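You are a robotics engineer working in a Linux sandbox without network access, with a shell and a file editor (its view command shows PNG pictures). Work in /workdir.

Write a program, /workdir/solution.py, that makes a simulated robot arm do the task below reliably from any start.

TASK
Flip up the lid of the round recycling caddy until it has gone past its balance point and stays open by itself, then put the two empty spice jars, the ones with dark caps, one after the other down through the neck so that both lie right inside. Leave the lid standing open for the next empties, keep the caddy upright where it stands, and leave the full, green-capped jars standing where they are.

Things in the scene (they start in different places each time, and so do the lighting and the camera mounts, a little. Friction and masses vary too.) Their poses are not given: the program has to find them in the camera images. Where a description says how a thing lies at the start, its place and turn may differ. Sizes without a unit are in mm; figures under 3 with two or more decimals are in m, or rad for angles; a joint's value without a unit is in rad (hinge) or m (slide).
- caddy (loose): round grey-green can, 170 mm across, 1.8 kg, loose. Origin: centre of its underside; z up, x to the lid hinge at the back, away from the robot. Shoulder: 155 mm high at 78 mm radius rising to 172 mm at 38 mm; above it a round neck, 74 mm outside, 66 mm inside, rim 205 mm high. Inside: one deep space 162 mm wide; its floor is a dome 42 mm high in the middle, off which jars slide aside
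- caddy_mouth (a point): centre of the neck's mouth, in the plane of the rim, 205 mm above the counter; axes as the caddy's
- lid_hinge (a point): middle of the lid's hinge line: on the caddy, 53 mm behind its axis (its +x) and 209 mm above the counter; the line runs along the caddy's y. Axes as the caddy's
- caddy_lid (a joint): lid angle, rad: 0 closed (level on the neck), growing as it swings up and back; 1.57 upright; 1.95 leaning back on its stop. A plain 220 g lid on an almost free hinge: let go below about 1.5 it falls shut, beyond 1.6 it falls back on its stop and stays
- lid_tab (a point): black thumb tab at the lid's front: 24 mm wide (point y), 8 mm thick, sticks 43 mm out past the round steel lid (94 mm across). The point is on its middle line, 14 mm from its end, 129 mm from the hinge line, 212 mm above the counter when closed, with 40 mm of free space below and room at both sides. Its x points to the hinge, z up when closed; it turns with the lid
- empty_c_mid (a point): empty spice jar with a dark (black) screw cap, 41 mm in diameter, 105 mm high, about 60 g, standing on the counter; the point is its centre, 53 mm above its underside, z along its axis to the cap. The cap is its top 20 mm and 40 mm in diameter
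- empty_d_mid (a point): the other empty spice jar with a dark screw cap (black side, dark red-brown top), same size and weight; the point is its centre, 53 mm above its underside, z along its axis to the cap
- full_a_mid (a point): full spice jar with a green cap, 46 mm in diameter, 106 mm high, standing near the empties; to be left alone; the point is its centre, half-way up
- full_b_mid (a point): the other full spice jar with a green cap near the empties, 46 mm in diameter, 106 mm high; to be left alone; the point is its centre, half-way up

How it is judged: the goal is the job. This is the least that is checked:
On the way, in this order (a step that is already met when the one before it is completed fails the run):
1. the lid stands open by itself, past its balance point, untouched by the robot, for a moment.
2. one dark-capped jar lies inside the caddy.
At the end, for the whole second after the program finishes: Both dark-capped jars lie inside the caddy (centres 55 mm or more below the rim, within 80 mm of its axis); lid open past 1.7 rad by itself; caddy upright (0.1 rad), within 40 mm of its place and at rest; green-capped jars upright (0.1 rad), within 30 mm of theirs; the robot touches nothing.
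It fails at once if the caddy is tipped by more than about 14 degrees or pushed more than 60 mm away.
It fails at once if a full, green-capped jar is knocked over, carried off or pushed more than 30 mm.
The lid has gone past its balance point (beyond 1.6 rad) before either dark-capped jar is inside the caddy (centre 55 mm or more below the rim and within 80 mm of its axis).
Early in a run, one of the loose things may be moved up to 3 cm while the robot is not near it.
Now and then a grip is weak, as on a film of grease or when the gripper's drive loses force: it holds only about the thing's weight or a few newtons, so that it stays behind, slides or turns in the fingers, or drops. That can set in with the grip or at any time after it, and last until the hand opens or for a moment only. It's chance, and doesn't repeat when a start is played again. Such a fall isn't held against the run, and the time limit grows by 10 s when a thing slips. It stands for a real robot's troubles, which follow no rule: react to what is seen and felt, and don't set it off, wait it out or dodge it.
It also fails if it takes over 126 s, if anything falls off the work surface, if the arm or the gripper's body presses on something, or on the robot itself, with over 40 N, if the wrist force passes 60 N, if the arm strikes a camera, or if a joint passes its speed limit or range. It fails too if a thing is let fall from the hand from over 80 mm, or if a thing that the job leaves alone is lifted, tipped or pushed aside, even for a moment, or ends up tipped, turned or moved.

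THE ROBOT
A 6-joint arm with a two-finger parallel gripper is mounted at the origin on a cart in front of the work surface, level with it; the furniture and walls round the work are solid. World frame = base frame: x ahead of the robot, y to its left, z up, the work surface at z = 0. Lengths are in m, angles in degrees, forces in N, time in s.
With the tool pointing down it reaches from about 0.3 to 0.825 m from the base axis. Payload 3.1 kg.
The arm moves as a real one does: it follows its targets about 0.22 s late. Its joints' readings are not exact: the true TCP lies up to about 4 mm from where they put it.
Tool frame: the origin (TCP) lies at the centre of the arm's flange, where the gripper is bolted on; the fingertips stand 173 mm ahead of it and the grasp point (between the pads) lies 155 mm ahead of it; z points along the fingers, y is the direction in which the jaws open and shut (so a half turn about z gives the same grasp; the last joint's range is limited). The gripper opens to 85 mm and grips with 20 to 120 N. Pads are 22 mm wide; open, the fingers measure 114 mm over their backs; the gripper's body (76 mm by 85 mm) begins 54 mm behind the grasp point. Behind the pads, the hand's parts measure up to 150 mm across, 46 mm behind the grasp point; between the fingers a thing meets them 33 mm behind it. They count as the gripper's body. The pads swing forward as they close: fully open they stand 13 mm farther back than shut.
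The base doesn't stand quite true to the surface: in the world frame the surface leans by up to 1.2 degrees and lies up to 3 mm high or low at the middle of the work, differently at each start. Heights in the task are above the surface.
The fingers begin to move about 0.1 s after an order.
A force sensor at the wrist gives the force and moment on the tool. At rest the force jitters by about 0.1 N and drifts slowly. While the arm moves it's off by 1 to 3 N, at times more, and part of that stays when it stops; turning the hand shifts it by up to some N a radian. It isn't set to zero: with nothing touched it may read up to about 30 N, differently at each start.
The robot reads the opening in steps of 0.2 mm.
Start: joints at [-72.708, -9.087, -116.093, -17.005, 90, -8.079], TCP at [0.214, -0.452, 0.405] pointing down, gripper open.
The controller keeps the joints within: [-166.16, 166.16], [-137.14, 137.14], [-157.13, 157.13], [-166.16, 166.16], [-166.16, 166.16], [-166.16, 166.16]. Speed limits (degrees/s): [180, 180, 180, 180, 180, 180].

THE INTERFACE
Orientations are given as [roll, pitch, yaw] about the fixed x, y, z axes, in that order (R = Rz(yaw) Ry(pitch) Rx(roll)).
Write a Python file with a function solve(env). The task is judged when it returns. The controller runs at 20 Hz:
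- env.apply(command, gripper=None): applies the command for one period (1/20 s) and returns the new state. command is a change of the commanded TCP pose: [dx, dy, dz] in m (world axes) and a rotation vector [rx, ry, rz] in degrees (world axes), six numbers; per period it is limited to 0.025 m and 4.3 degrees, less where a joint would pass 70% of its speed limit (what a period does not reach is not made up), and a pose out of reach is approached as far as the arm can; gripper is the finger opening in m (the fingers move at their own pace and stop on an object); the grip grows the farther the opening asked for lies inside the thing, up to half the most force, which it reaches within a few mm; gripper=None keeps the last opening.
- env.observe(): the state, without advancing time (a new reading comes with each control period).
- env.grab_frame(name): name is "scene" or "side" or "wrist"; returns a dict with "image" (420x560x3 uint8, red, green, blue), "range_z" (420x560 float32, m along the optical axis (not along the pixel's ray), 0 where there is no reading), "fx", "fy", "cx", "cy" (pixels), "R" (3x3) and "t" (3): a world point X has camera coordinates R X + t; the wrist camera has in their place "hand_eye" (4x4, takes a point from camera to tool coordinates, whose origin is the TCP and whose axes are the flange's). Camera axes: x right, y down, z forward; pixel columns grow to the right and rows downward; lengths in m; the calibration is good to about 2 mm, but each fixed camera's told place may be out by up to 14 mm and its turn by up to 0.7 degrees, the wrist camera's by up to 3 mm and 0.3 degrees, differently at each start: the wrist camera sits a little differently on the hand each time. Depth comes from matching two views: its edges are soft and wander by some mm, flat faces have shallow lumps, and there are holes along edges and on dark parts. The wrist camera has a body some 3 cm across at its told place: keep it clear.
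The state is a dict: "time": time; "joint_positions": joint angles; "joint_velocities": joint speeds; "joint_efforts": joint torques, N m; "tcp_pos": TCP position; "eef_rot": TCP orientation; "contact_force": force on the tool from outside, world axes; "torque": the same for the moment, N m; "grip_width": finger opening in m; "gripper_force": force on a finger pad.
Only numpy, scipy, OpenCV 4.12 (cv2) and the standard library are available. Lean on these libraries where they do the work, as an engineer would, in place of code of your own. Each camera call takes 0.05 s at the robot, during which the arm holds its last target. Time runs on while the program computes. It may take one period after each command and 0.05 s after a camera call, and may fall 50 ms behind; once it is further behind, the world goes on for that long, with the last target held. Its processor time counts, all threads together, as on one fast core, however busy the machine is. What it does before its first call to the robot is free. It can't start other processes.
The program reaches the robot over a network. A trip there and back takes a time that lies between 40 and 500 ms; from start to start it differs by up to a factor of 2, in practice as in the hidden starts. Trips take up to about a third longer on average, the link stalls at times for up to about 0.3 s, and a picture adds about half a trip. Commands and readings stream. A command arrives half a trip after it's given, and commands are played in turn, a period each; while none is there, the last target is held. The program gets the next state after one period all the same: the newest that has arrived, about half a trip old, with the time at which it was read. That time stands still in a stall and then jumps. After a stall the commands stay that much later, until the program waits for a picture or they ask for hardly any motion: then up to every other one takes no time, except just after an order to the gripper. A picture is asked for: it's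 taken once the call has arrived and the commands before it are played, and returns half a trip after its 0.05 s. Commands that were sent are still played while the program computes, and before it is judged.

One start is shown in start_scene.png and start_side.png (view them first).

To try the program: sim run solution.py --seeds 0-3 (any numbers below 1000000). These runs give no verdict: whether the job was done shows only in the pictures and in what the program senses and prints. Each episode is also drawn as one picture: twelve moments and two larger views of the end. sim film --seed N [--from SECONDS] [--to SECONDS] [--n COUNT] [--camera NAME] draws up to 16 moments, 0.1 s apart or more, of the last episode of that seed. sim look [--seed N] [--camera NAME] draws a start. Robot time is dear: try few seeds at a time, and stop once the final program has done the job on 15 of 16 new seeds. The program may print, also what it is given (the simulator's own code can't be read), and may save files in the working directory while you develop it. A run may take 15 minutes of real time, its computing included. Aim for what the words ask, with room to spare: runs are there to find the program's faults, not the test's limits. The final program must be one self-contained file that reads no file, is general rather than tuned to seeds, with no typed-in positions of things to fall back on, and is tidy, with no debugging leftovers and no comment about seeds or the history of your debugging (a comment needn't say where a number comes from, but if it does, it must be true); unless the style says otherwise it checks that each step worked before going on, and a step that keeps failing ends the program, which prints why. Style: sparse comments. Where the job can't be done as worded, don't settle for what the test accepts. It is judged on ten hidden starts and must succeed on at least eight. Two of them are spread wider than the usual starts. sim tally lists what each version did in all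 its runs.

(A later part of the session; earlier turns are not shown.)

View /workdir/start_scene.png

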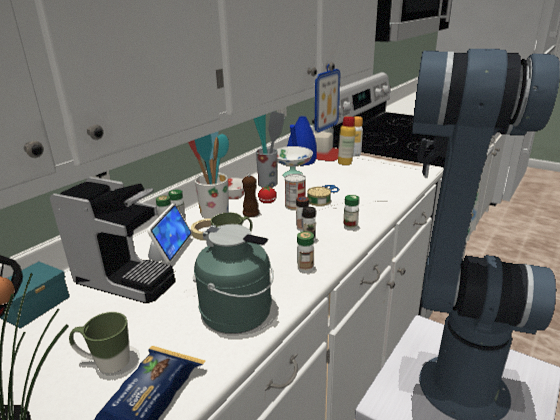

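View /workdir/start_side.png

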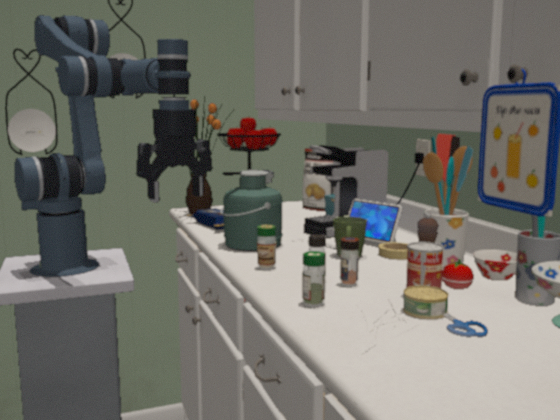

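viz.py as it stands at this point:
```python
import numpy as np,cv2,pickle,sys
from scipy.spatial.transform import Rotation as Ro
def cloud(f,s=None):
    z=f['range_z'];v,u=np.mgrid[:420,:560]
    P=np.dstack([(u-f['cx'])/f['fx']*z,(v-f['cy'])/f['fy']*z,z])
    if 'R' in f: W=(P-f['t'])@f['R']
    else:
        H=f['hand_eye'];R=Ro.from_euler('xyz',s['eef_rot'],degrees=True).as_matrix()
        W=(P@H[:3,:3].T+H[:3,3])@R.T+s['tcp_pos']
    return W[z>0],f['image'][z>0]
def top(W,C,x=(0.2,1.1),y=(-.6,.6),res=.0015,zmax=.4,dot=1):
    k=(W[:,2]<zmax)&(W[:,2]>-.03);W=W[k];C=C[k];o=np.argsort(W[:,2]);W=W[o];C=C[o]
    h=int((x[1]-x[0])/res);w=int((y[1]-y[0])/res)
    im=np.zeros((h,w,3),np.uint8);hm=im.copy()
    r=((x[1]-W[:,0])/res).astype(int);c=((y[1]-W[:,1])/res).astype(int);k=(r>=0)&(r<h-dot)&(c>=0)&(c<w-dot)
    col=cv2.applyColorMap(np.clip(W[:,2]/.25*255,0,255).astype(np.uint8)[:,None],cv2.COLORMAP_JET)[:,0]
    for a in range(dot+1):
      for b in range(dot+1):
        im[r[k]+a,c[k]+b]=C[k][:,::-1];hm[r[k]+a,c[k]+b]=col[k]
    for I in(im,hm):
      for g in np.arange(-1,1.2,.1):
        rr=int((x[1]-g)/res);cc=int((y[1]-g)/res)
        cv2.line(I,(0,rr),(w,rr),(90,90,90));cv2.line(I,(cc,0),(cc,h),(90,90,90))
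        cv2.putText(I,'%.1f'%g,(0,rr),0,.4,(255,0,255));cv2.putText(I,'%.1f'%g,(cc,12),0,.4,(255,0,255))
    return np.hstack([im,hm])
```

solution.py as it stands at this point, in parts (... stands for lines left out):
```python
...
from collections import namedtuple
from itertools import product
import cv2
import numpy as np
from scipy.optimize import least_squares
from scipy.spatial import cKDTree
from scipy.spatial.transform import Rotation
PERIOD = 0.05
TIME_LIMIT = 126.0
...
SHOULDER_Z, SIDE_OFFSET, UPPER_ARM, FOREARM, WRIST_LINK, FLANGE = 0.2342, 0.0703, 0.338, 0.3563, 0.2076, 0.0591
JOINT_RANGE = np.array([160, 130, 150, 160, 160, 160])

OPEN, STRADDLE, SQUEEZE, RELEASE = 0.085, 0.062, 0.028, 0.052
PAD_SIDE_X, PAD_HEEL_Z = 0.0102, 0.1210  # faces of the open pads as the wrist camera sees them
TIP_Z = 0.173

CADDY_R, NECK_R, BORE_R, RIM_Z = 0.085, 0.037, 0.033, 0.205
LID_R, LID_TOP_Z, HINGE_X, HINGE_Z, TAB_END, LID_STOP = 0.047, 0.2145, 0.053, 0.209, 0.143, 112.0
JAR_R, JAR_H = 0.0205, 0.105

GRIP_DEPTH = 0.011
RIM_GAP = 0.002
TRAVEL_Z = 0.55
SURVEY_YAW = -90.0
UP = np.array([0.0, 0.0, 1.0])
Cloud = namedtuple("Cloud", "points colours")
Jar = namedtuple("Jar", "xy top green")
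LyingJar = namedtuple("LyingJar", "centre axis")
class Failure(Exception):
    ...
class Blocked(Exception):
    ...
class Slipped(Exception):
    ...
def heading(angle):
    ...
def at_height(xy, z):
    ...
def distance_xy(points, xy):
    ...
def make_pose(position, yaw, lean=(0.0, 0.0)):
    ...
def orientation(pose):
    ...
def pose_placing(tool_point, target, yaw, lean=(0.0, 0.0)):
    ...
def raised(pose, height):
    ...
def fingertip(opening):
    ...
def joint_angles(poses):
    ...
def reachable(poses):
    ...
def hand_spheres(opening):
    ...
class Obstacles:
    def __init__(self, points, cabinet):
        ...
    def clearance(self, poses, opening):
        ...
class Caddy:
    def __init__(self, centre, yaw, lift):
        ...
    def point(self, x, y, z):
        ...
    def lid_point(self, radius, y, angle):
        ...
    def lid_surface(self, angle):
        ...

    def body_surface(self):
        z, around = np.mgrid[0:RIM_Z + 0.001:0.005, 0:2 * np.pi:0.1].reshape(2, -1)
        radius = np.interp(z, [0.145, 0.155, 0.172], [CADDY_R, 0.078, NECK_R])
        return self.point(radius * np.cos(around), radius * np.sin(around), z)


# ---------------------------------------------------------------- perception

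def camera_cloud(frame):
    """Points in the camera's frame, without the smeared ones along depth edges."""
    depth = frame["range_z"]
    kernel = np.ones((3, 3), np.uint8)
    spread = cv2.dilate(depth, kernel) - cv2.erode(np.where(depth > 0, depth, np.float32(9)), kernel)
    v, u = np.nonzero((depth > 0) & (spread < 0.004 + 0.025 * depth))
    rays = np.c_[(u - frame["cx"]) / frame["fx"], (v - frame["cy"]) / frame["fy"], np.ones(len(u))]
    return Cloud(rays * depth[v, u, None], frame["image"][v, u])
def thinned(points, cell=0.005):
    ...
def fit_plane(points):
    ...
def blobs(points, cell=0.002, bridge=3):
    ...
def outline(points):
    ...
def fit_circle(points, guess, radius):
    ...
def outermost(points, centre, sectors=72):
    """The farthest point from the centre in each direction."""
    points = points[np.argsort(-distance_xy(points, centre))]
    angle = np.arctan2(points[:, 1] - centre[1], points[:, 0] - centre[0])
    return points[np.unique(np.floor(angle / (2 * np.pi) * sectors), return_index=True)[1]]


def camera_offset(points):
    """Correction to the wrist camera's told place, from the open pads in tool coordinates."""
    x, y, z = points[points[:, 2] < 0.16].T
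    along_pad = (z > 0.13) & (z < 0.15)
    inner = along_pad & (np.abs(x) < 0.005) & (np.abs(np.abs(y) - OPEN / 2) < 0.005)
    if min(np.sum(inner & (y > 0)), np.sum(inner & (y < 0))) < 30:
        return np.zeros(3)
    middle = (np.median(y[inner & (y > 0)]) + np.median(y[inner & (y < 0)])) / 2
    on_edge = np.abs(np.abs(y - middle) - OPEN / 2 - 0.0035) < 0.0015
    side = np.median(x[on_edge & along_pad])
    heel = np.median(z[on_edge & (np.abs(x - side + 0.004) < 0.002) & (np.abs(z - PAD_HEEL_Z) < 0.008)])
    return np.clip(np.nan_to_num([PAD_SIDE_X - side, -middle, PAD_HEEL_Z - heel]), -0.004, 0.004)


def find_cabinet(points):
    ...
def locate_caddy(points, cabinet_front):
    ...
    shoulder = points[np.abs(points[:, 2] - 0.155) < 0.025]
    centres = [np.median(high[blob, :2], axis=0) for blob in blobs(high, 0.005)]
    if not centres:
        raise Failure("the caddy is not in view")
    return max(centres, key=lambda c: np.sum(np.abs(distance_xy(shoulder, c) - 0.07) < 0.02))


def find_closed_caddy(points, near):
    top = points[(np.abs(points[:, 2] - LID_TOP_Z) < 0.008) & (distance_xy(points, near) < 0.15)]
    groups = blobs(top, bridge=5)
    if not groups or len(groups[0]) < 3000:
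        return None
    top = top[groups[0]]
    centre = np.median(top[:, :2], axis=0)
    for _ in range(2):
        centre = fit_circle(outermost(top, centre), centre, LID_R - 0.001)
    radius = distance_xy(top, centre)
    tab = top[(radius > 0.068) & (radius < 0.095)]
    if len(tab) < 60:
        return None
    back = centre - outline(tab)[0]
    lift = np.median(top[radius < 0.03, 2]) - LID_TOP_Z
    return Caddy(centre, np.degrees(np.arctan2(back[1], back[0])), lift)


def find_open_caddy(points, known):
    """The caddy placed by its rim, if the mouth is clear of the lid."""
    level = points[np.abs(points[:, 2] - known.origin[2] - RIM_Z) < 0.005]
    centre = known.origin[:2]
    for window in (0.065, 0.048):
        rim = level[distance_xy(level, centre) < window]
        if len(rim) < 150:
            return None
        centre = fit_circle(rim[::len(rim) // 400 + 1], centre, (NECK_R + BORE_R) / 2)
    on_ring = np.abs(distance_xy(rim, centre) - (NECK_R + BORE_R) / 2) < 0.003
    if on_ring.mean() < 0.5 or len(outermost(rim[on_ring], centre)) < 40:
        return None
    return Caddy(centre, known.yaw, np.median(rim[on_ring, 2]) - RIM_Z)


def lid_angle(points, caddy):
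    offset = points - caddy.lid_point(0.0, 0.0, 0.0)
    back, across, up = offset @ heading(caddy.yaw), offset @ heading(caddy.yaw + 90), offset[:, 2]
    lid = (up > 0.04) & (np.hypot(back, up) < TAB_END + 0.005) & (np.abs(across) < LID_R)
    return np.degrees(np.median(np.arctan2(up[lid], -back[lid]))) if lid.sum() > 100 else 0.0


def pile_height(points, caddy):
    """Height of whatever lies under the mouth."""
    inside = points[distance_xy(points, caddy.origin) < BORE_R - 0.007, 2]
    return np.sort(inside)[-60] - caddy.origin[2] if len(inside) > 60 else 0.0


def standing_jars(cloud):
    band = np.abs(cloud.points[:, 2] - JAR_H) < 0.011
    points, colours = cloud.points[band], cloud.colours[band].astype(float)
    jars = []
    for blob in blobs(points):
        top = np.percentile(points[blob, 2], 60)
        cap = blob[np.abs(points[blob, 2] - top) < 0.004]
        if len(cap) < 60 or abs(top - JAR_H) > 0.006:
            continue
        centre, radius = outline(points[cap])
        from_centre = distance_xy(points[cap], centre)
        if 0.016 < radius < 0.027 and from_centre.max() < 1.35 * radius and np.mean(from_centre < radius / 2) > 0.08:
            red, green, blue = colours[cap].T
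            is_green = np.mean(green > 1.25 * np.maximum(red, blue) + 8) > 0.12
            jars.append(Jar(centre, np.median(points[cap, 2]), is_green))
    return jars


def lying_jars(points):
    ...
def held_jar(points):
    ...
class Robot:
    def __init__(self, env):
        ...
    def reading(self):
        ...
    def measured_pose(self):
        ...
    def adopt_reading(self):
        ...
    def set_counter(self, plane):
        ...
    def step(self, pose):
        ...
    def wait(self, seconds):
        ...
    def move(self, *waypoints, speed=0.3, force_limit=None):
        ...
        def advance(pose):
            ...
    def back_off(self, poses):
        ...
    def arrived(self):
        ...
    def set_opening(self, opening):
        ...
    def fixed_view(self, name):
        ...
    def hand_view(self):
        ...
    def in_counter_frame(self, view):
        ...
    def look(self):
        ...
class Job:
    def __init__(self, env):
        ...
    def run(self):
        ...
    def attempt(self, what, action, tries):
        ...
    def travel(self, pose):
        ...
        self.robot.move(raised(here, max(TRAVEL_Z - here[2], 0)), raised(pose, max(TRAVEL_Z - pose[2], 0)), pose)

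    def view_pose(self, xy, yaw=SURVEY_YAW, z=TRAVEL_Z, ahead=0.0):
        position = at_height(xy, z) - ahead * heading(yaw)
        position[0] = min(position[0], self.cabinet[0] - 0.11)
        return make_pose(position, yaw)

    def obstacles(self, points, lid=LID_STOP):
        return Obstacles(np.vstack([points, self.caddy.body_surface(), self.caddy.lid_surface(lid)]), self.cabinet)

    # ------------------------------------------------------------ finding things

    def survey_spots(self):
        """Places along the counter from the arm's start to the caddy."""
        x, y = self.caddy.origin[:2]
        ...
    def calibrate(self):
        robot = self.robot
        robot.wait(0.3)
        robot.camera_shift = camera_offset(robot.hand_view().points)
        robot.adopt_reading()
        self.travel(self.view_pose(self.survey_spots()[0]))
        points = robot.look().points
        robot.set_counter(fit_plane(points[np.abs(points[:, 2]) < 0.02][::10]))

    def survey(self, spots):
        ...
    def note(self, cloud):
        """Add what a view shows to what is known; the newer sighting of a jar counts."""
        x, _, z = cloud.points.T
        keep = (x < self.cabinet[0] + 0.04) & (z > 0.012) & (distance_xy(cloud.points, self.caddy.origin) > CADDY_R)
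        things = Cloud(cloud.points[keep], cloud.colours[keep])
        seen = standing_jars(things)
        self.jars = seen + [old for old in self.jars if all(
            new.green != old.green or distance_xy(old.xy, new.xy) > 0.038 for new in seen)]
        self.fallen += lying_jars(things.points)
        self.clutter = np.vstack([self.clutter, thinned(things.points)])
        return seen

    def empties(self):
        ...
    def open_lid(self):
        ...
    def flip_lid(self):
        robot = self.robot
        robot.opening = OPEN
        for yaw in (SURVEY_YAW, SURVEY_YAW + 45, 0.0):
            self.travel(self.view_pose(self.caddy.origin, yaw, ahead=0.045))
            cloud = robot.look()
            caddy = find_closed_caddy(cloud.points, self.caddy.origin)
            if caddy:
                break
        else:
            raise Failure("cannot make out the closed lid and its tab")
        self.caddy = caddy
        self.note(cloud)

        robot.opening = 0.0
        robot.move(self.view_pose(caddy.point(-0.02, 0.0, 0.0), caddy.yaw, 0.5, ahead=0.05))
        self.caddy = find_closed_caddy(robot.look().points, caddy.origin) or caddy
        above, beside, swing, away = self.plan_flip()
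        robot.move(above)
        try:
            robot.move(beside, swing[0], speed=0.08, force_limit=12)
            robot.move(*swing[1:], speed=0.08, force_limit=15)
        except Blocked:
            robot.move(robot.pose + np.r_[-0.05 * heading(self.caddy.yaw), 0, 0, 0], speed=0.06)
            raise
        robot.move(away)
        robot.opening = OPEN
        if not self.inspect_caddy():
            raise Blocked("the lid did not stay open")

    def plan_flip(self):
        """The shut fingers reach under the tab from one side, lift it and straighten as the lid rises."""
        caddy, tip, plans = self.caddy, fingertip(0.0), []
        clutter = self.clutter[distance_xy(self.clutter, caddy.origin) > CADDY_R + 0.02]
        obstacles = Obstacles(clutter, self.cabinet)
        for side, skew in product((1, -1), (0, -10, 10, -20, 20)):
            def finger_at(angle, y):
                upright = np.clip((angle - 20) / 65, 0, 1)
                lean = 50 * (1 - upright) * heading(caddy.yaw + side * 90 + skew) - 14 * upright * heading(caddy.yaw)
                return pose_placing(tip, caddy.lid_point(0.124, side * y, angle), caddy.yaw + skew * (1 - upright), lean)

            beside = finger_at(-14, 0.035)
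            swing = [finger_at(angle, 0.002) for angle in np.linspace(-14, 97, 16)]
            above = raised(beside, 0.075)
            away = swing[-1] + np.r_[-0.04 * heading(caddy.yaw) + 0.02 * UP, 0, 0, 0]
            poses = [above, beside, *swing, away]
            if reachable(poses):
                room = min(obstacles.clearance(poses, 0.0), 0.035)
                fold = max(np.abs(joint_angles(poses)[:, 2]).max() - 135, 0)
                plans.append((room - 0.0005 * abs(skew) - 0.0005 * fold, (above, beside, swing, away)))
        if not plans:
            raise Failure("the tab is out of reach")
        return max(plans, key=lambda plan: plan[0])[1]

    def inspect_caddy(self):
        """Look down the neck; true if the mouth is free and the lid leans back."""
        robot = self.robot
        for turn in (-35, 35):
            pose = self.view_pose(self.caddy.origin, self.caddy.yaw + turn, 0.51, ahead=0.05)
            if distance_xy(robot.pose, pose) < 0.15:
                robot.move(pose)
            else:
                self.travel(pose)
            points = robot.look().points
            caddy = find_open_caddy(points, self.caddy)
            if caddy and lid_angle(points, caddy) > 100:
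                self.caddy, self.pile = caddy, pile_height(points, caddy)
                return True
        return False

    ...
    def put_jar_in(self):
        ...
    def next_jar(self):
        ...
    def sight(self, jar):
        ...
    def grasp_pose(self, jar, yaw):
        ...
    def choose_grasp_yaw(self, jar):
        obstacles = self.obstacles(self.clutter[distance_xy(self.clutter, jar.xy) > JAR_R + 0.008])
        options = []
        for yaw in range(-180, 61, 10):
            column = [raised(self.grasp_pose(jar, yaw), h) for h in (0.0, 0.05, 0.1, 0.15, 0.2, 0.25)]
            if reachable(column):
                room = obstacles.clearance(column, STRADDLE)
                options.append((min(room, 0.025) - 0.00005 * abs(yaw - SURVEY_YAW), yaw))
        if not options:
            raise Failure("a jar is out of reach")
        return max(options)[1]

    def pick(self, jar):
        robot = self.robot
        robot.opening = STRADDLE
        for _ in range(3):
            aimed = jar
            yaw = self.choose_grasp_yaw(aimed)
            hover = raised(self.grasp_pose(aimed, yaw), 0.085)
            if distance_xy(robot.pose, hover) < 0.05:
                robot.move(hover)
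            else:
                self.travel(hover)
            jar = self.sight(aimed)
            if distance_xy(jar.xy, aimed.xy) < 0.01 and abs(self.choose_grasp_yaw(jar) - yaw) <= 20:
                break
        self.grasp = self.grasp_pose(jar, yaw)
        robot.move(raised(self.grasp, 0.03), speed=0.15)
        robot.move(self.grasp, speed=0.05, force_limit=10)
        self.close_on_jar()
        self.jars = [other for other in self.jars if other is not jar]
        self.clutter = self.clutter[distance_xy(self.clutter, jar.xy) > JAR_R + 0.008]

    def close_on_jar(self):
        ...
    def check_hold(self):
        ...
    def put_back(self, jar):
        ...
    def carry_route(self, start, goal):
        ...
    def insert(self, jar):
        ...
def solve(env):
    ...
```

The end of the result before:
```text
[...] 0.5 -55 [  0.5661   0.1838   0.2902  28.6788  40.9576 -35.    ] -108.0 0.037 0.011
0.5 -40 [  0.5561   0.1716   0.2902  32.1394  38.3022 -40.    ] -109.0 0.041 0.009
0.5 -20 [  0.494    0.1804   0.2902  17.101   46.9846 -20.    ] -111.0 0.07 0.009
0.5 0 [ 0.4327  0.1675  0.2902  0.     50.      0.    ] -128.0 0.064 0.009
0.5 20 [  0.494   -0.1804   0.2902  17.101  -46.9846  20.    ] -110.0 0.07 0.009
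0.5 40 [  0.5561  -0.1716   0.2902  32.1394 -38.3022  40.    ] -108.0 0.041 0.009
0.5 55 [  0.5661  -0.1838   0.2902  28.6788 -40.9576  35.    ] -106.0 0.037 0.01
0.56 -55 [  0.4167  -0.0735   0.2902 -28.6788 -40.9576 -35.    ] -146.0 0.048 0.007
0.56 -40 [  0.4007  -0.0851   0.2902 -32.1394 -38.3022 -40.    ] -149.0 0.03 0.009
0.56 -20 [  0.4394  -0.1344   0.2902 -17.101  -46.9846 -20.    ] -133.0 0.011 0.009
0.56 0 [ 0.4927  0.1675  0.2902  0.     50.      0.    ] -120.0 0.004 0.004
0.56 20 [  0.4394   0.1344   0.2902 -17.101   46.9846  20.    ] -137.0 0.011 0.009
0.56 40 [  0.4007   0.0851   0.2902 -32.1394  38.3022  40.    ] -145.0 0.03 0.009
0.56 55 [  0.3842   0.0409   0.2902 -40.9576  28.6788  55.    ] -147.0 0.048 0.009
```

```bash
cd /workdir; python3 - <<'E'
s=open('solution.py').read()
def rep(a,b):
    global s
    assert s.count(a)==1,a
    s=s.replace(a,b)
rep('''        self.clutter = np.vstack([self.clutter, thinned(things.points)])
''','''        self.clutter = np.vstack([self.clutter, thinned(things.points)])
        for jar in self.jars:
            self.clutter = self.clutter[distance_xy(self.clutter, jar.xy) > JAR_R + 0.011]
''')
rep('''    def obstacles(self, points, lid=LID_STOP):
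        return Obstacles(np.vstack([points, self.caddy.body_surface(), self.caddy.lid_surface(lid)]), self.cabinet)
''','''    def obstacles(self, target):
        """Everything but what is at the target's place."""
        points = [self.clutter, self.caddy.body_surface(), self.caddy.lid_surface(LID_STOP)]
        points += [jar_surface(jar) for jar in self.jars if distance_xy(jar.xy, target) > JAR_R]
        return Obstacles(np.vstack(points), self.cabinet)
''')
rep("self.obstacles(self.clutter[distance_xy(self.clutter, jar.xy) > JAR_R + 0.008])","self.obstacles(jar.xy)")
rep("        self.clutter = self.clutter[distance_xy(self.clutter, jar.xy) > JAR_R + 0.008]\n","")
rep('''

# ---------------------------------------------------------------- perception
''','''

def jar_surface(jar):
    z, around = np.mgrid[0:JAR_H + 0.002:0.0053, 0:2 * np.pi:0.25].reshape(2, -1)
    radius = FULL_JAR_R if jar.green else JAR_R
    return np.c_[jar.xy[0] + radius * np.cos(around), jar.xy[1] + radius * np.sin(around), z]


# ---------------------------------------------------------------- perception
''')
rep("JAR_R, JAR_H = 0.0205, 0.105","JAR_R, JAR_H, FULL_JAR_R = 0.0205, 0.105, 0.023")
rep("self.view_pose(caddy.point(-0.02, 0.0, 0.0), caddy.yaw, 0.5, ahead=0.05)","self.view_pose(caddy.origin, caddy.yaw, 0.52, ahead=0.06)")
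rep('''        clutter = self.clutter[distance_xy(self.clutter, caddy.origin) > CADDY_R + 0.02]
''','''        clutter = self.clutter[distance_xy(self.clutter, caddy.origin) > CADDY_R + 0.02]
''')
rep('''        keep = (x < self.cabinet[0] + 0.04) & (z > 0.012) & (distance_xy(cloud.points, self.caddy.origin) > CADDY_R)
''','''        from_caddy = distance_xy(cloud.points, self.caddy.origin)
        keep = (x < self.cabinet[0] + 0.04) & (z > 0.012) & (from_caddy > np.where(z > 0.12, 0.15, CADDY_R))
''')
open('solution.py','w').write(s)
E
cat > hooks.py <<'E'

import pickle
np.set_printoptions(precision=4,suppress=True,linewidth=200)
class Rec:
    def __init__(s,e): s.e=e;s.log=[];s.shots=[]
    def apply(s,c,g=None): r=s.e.apply(c,g);s.log.append(r);return r
    def observe(s): return s.e.observe()
    def grab_frame(s,n): f=s.e.grab_frame(n);s.shots.append((n,f,s.e.observe()));return f
def T(): return round(REC.e.observe()['time'],1)
def trace(name,fmt):
    f=globals()[name]
    def g(*a,**k):
        r=f(*a,**k);print(' ',T(),name,fmt(r));return r
    globals()[name]=g
cad=lambda k:k and (k.origin,round(float(k.yaw),1))
trace('camera_offset',str);trace('find_closed_caddy',cad);trace('find_open_caddy',cad);trace('lid_angle',str);trace('pile_height',str);trace('held_jar',str)
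trace('standing_jars',lambda r:' '.join('%s(%.3f %.3f %.4f)'%('G' if j.green else 'D',*j.xy,j.top) for j in r))
_cy=Job.choose_grasp_yaw
def cy(s,j):
    y=_cy(s,j);print('  yaw',y);return y
Job.choose_grasp_yaw=cy
_solve=solve
def solve(env):
    global REC
    REC=Rec(env)
    try:_solve(REC)
    finally:
        n='data/run_%d.pkl'%int(REC.shots[0][1]['t'][0]*1e5);print(n,T());pickle.dump((REC.log,REC.shots),open(n,'wb'))
E
cat solution.py hooks.py > dev.py; sim run dev.py --seeds 2
```

```text
seed 2: ran (63.68 s, 0.35 s of it while the program computed)
  peaks (forces smoothed over 0.04 s; joint_speed as a share of its limit): {'wrist_N': 5.89, 'joint_speed': 0.37}
  printed:
      1.3 camera_offset [ 0.0021 -0.     -0.0006]
      5.9 standing_jars G(0.659 -0.386 0.1053) G(0.443 -0.165 0.1055) D(0.551 -0.319 0.1049) D(0.640 -0.298 0.1051)
      7.5 standing_jars D(0.550 -0.316 0.1042) D(0.639 -0.296 0.1042) G(0.442 -0.163 0.1048)
      9.1 standing_jars G(0.442 -0.162 0.1040)
      11.7 find_closed_caddy (array([ 0.5025,  0.0793, -0.0025]), -39.2)
      11.7 standing_jars 
      14.3 find_closed_caddy (array([ 0.5018,  0.0786, -0.0026]), -38.8)
      25.9 find_open_caddy (array([ 0.5015,  0.0774, -0.0037]), -38.8)
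      25.9 lid_angle 105.30481564951828
      25.9 pile_height 0.04298652596027916
    the lid stands open
      yaw -90
      30.0 standing_jars G(0.658 -0.386 0.1041) D(0.551 -0.318 0.1039) D(0.640 -0.298 0.1040)
      yaw -90
      37.5 held_jar (array([0.0012, 0.    , 0.1602]), array([-0.0007,  0.    ,  1.    ]))
      44.1 find_open_caddy (array([ 0.5011,  0.0779, -0.0028]), -38.8)
      44.1 lid_angle 105.61596101007916
      44.1 pile_height 0.09182146663350124
    jar 1 is in the caddy
      yaw -150
      48.3 standing_jars G(0.660 -0.386 0.1038) D(0.641 -0.299 0.1040)
      yaw -150
      55.9 held_jar (array([0.0006, 0.    , 0.1602]), array([-0.0144,  0.    ,  0.9999]))
      62.2 find_open_caddy (array([ 0.501 ,  0.0778, -0.0029]), -38.8)
      62.2 lid_angle 105.74225617653703
      62.2 pile_height 0.094357147259679
    jar 2 is in the caddy
    data/run_33410.pkl 62.2
seed 2 drawn, picture: /workdir/pics/film_5_2.png
1 run
```

View /workdir/pics/film_5_2.png

```bash
cd /workdir; cat > shots.py <<'E'
from viz import *
log,shots=pickle.load(open(sys.argv[1],'rb'))
im=[]
for n,f,s in shots[int(sys.argv[2]):][:12]:
    c=(255*(f['image'][...,::-1]/255)**.6).astype(np.uint8).copy();cv2.putText(c,'%.1f'%s['time'],(5,25),0,.8,(0,0,255),2);im.append(c)
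while len(im)%3:im.append(im[0]*0)
cv2.imwrite('m.png',np.vstack([np.hstack(im[i:i+3]) for i in range(0,len(im),3)]))
E
python3 shots.py data/run_33410.pkl 6; sim film --seed 2 --from 17 --to 24.5 --n 16
```

View /workdir/m.png

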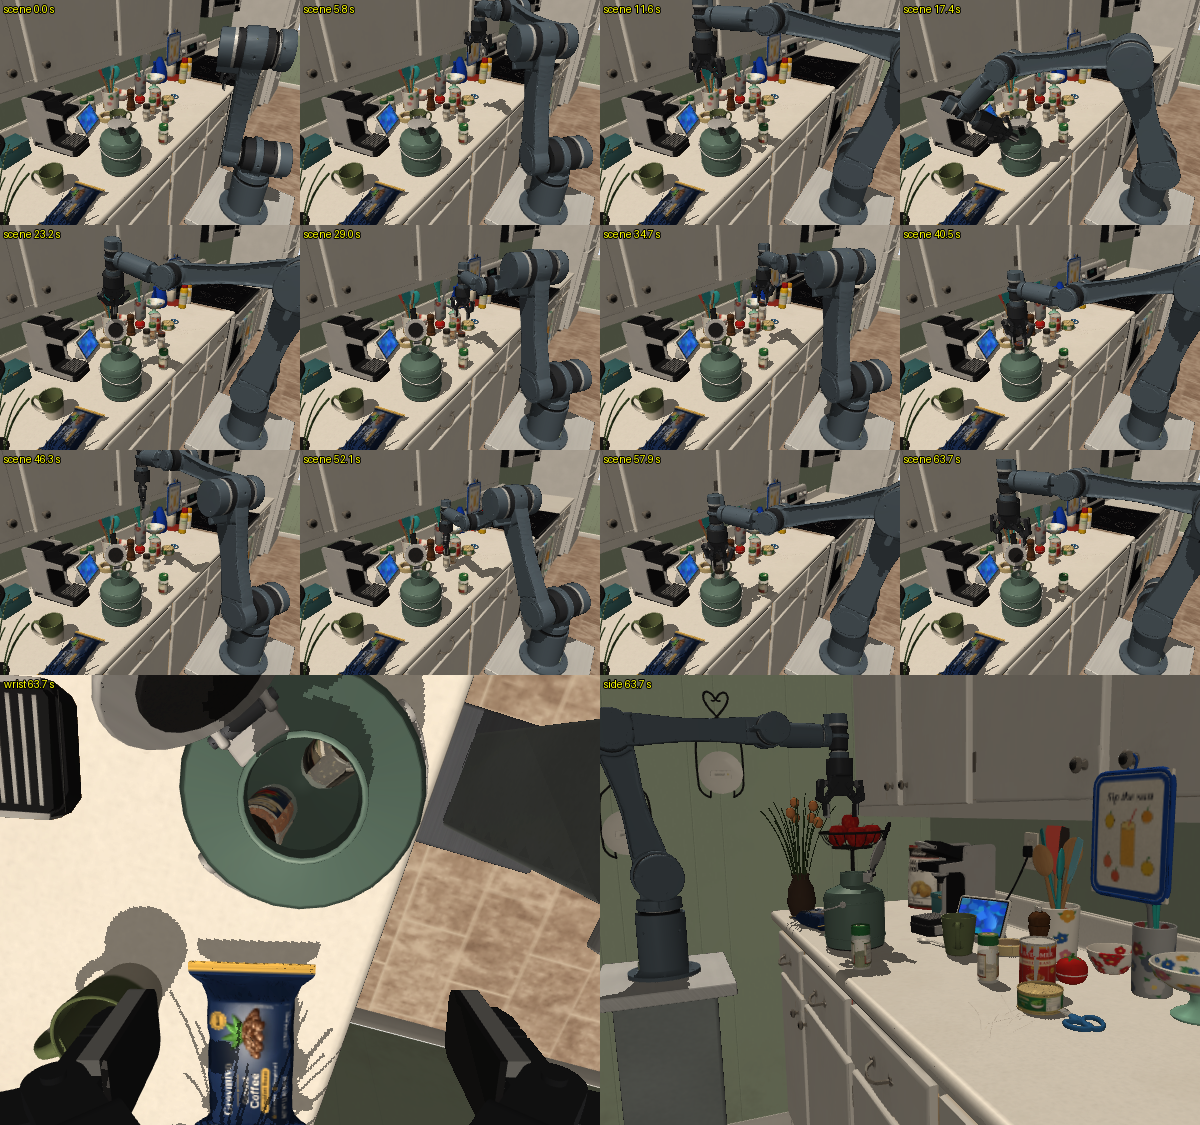

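```text
picture: /workdir/pics/part_0_2.png
```

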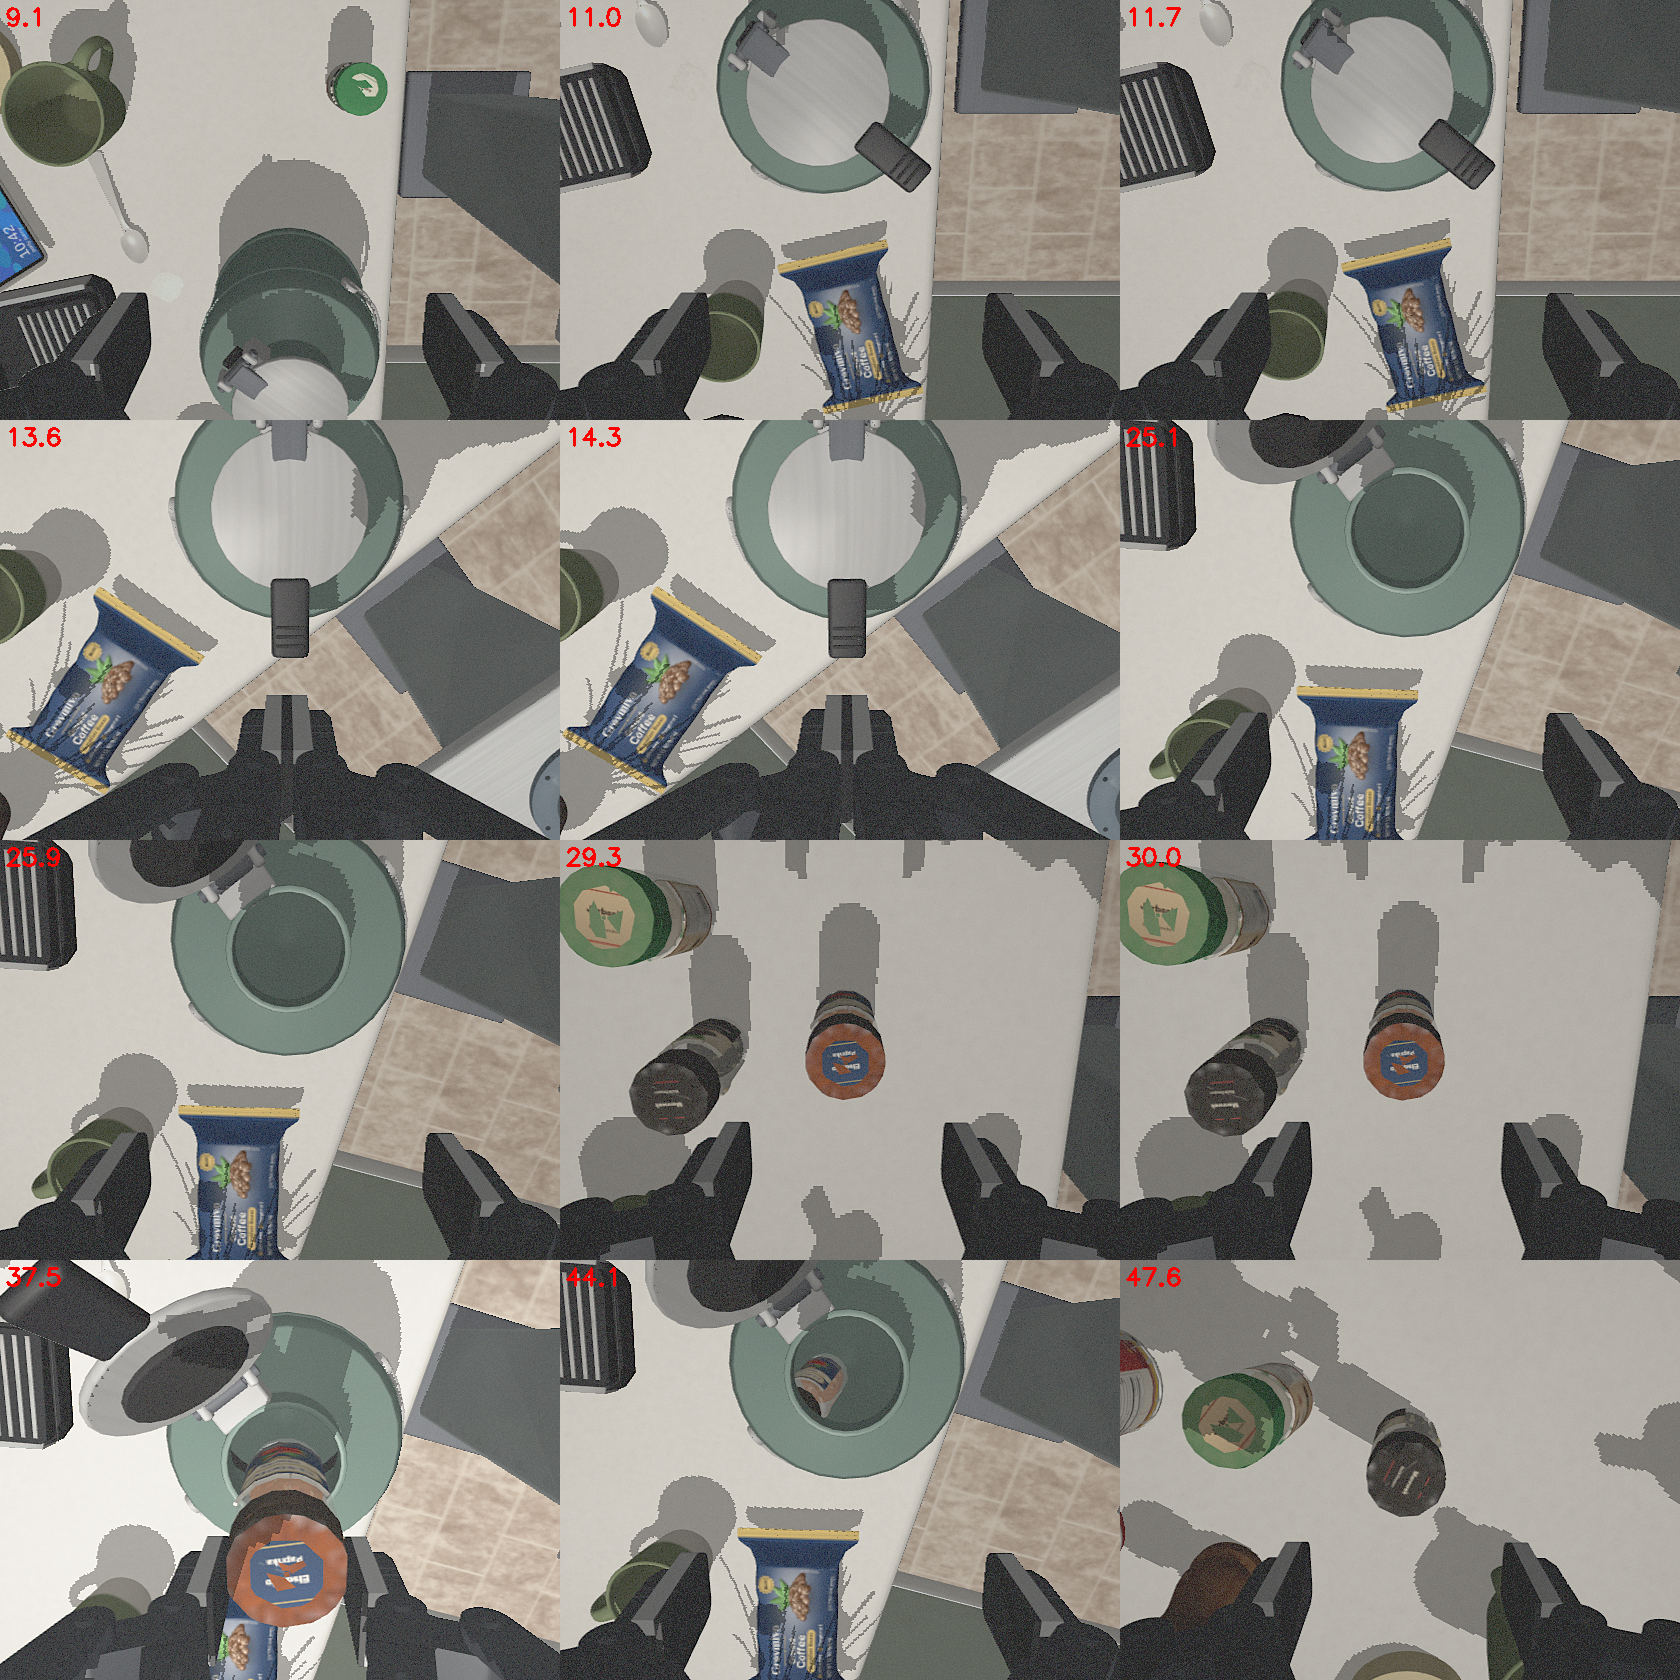

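```bash
cd /workdir; cat solution.py > spread.py; cat >> spread.py <<'E'

def solve(env):
    r=Robot(env);S=r.fixed_view('scene');D=r.fixed_view('side');cab=find_cabinet(S);c=locate_caddy(S,cab[0])
    out=[]
    for P in (D,):
        P=P[(P[:,0]>.36)&(P[:,0]<.74)&(P[:,1]>-.6)&(P[:,1]<.2)]
        pl=fit_plane(P[abs(P[:,2])<.03]);P=P-np.c_[0*P[:,:2],P[:,:2]@pl[:2]+pl[2]]
        q=P[(abs(P[:,2]-.085)<.02)&(distance_xy(P,c)>.11)]
        out=[np.median(q[b,:2],0).round(2).tolist() for b in blobs(q,.003)]
    print(np.round(cab,3),c.round(3),out)
E
sim run spread.py --seeds 10-29 | grep '\['
cat solution.py hooks.py > touch.py; cat >> touch.py <<'E'

def run(s):
    s.calibrate();r=s.robot
    s.caddy=(s.travel(s.view_pose(s.caddy.origin,ahead=.045)),find_closed_caddy(r.look().points,s.caddy.origin))[1]
    k=s.caddy
    for w in (0.0,0.04):
        r.opening=w
        p=pose_placing(fingertip(w),k.point(0,0,LID_TOP_Z),k.yaw)
        r.move(raised(p,.07));P=r.look().points;top=np.median(P[distance_xy(P,k.origin)<.025,2]);p[2]+=top-k.origin[2]-LID_TOP_Z
        r.move(raised(p,.005));r.wait(.8);f0=r.state['contact_force'].copy();o=[]
        for i in range(300):
            r.step(raised(r.pose,-.0001));f=(r.state['contact_force']-f0)[2];o.append((round(float(r.reading()[0][2]-p[2])*1e3,2),round(float(f),1)))
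            if f>6:break
        r.move(raised(p,.02));print(w,o[-14:])
Job.run=run
E
sim run touch.py --seeds 2-3
```

```text
    [0.702 0.349] [0.519 0.002] [[0.69, -0.52], [0.59, -0.38], [0.69, -0.17], [0.48, -0.38], [0.42, -0.21], [0.61, -0.17]]
    [0.694 0.337] [0.502 0.066] [[0.69, -0.52], [0.68, -0.18], [0.56, -0.4], [0.42, -0.19], [0.55, -0.27], [0.51, -0.11]]
    [0.691 0.347] [0.552 0.149] [[0.68, -0.52], [0.67, -0.17], [0.44, -0.37], [0.51, -0.43], [0.56, -0.23], [0.46, -0.2]]
    [0.694 0.351] [0.503 0.057] [[0.69, -0.53], [0.68, -0.19], [0.47, -0.4], [0.43, -0.24], [0.56, -0.44], [0.55, -0.04], [0.58, -0.19]]
    [0.692 0.343] [0.488 0.005] [[0.68, -0.53], [0.46, -0.1], [0.68, -0.18], [0.5, -0.44], [0.45, -0.25], [0.56, -0.23], [0.56, -0.3], [0.71, -0.11]]
    [0.687 0.336] [0.478 0.069] [[0.69, -0.52], [0.69, -0.18], [0.45, -0.39], [0.59, -0.17], [0.55, -0.38], [0.45, -0.29]]
    [0.705 0.329] [0.553 0.164] [[0.69, -0.54], [0.7, -0.19], [0.42, -0.34], [0.5, -0.32], [0.44, -0.18], [0.55, -0.26]]
    [0.708 0.354] [0.52  0.004] [[0.68, -0.53], [0.5, -0.11], [0.59, -0.36], [0.68, -0.19], [0.41, -0.19], [0.56, -0.19], [0.43, -0.28], [0.72, -0.11]]
    [0.689 0.343] [0.492 0.071] [[0.68, -0.52], [0.68, -0.18], [0.57, -0.38], [0.47, -0.35], [0.59, -0.21], [0.42, -0.12]]
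    [0.692 0.344] [0.512 0.089] [[0.69, -0.52], [0.42, -0.35], [0.69, -0.18], [0.59, -0.35], [0.53, -0.24], [0.6, -0.17], [0.55, -0.02]]
    [0.686 0.355] [0.545 0.141] [[0.69, -0.53], [0.44, -0.26], [0.68, -0.18], [0.52, -0.41], [0.59, -0.23]]
    [0.705 0.354] [0.502 0.054] [[0.69, -0.53], [0.68, -0.19], [0.46, -0.44], [0.46, -0.24], [0.59, -0.22], [0.52, -0.32], [0.51, -0.06]]
    [0.694 0.327] [0.533 0.112] [[0.69, -0.53], [0.45, -0.37], [0.68, -0.19], [0.58, 0.0], [0.52, -0.34], [0.43, -0.14], [0.61, -0.21]]
    [0.685 0.346] [0.525 0.089] [[0.68, -0.53], [0.68, -0.18], [0.55, -0.36], [0.49, -0.31], [0.47, -0.23], [0.55, -0.17]]
    [0.695 0.351] [0.483 0.133] [[0.69, -0.53], [0.68, -0.19], [0.47, -0.36], [0.57, -0.38], [0.5, 0.02], [0.51, -0.14], [0.5, -0.26]]
    [0.695 0.332] [ 0.524 -0.055] [[0.69, -0.52], [0.7, -0.18], [0.54, -0.43], [0.61, -0.38], [0.58, -0.23], [0.48, -0.34]]
    [0.706 0.326] [0.5   0.033] [[0.68, -0.52], [0.68, -0.18], [0.51, -0.44], [0.45, -0.22], [0.6, -0.2], [0.53, -0.36], [0.72, -0.1], [0.48, -0.08]]
    [0.696 0.345] [0.527 0.132] [[0.69, -0.53], [0.69, -0.18], [0.57, -0.38], [0.42, -0.2], [0.55, -0.24], [0.5, -0.13], [0.56, 0.02]]
    [0.691 0.335] [0.508 0.085] [[0.68, -0.52], [0.69, -0.17], [0.49, -0.33], [0.42, -0.22], [0.61, -0.34], [0.55, -0.13], [0.56, -0.02]]
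    [0.71  0.343] [ 0.512 -0.003] [[0.69, -0.52], [0.46, -0.34], [0.56, -0.2], [0.71, -0.18], [0.63, -0.25], [0.44, -0.18]]
seed 2: ran (25.3 s)
  peaks (forces smoothed over 0.04 s; joint_speed as a share of its limit): {'wrist_N': 10.5, 'joint_speed': 0.4}
  printed:
      1.3 camera_offset [ 0.0021 -0.     -0.0006]
      7.6 find_closed_caddy (array([ 0.5027,  0.0802, -0.0025]), -39.4)
    0.0 [(-0.88, -0.3), (-0.97, -0.3), (-1.09, -0.1), (-1.17, -0.5), (-1.28, -0.2), (-1.29, 0.4), (-1.31, 0.8), (-1.33, 1.6), (-1.35, 2.2), (-1.36, 3.2), (-1.38, 4.3), (-1.4, 5.2), (-1.41, 5.9), (-1.42, 6.8)]
    0.04 [(-1.48, -0.1), (-1.55, -0.1), (-1.69, -0.2), (-1.75, -0.4), (-1.88, 0.1), (-1.92, 0.6), (-1.95, 1.2), (-1.96, 1.7), (-1.98, 2.2), (-2.0, 3.1), (-2.01, 3.6), (-2.03, 4.5), (-2.04, 5.6), (-2.06, 6.4)]
    data/run_33410.pkl 23.6
seed 3: ran (23.23 s)
  peaks (forces smoothed over 0.04 s; joint_speed as a share of its limit): {'wrist_N': 13.45, 'joint_speed': 0.41}
  printed:
      1.5 camera_offset [-0.0001  0.0004  0.0007]
      7.2 find_closed_caddy (array([ 0.5102,  0.0625, -0.0023]), -21.0)
    0.0 [(1.44, 0.2), (1.31, 0.0), (1.21, 0.4), (1.09, -0.1), (0.99, 0.4), (0.9, 0.2), (0.88, 0.6), (0.86, 1.4), (0.85, 1.9), (0.81, 2.8), (0.8, 3.3), (0.79, 3.8), (0.76, 5.3), (0.75, 6.1)]
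    0.04 [(-1.13, -0.0), (-1.26, -0.3), (-1.34, -0.1), (-1.44, -0.1), (-1.56, -0.1), (-1.6, 0.3), (-1.63, 0.9), (-1.65, 1.8), (-1.67, 2.1), (-1.68, 2.6), (-1.7, 3.4), (-1.72, 4.0), (-1.75, 5.3), (-1.76, 6.1)]
    data/run_34620.pkl 21.6
seed 2 drawn, picture: /workdir/pics/film_27_2.png
seed 3 drawn, picture: /workdir/pics/film_27_3.png
2 run
```

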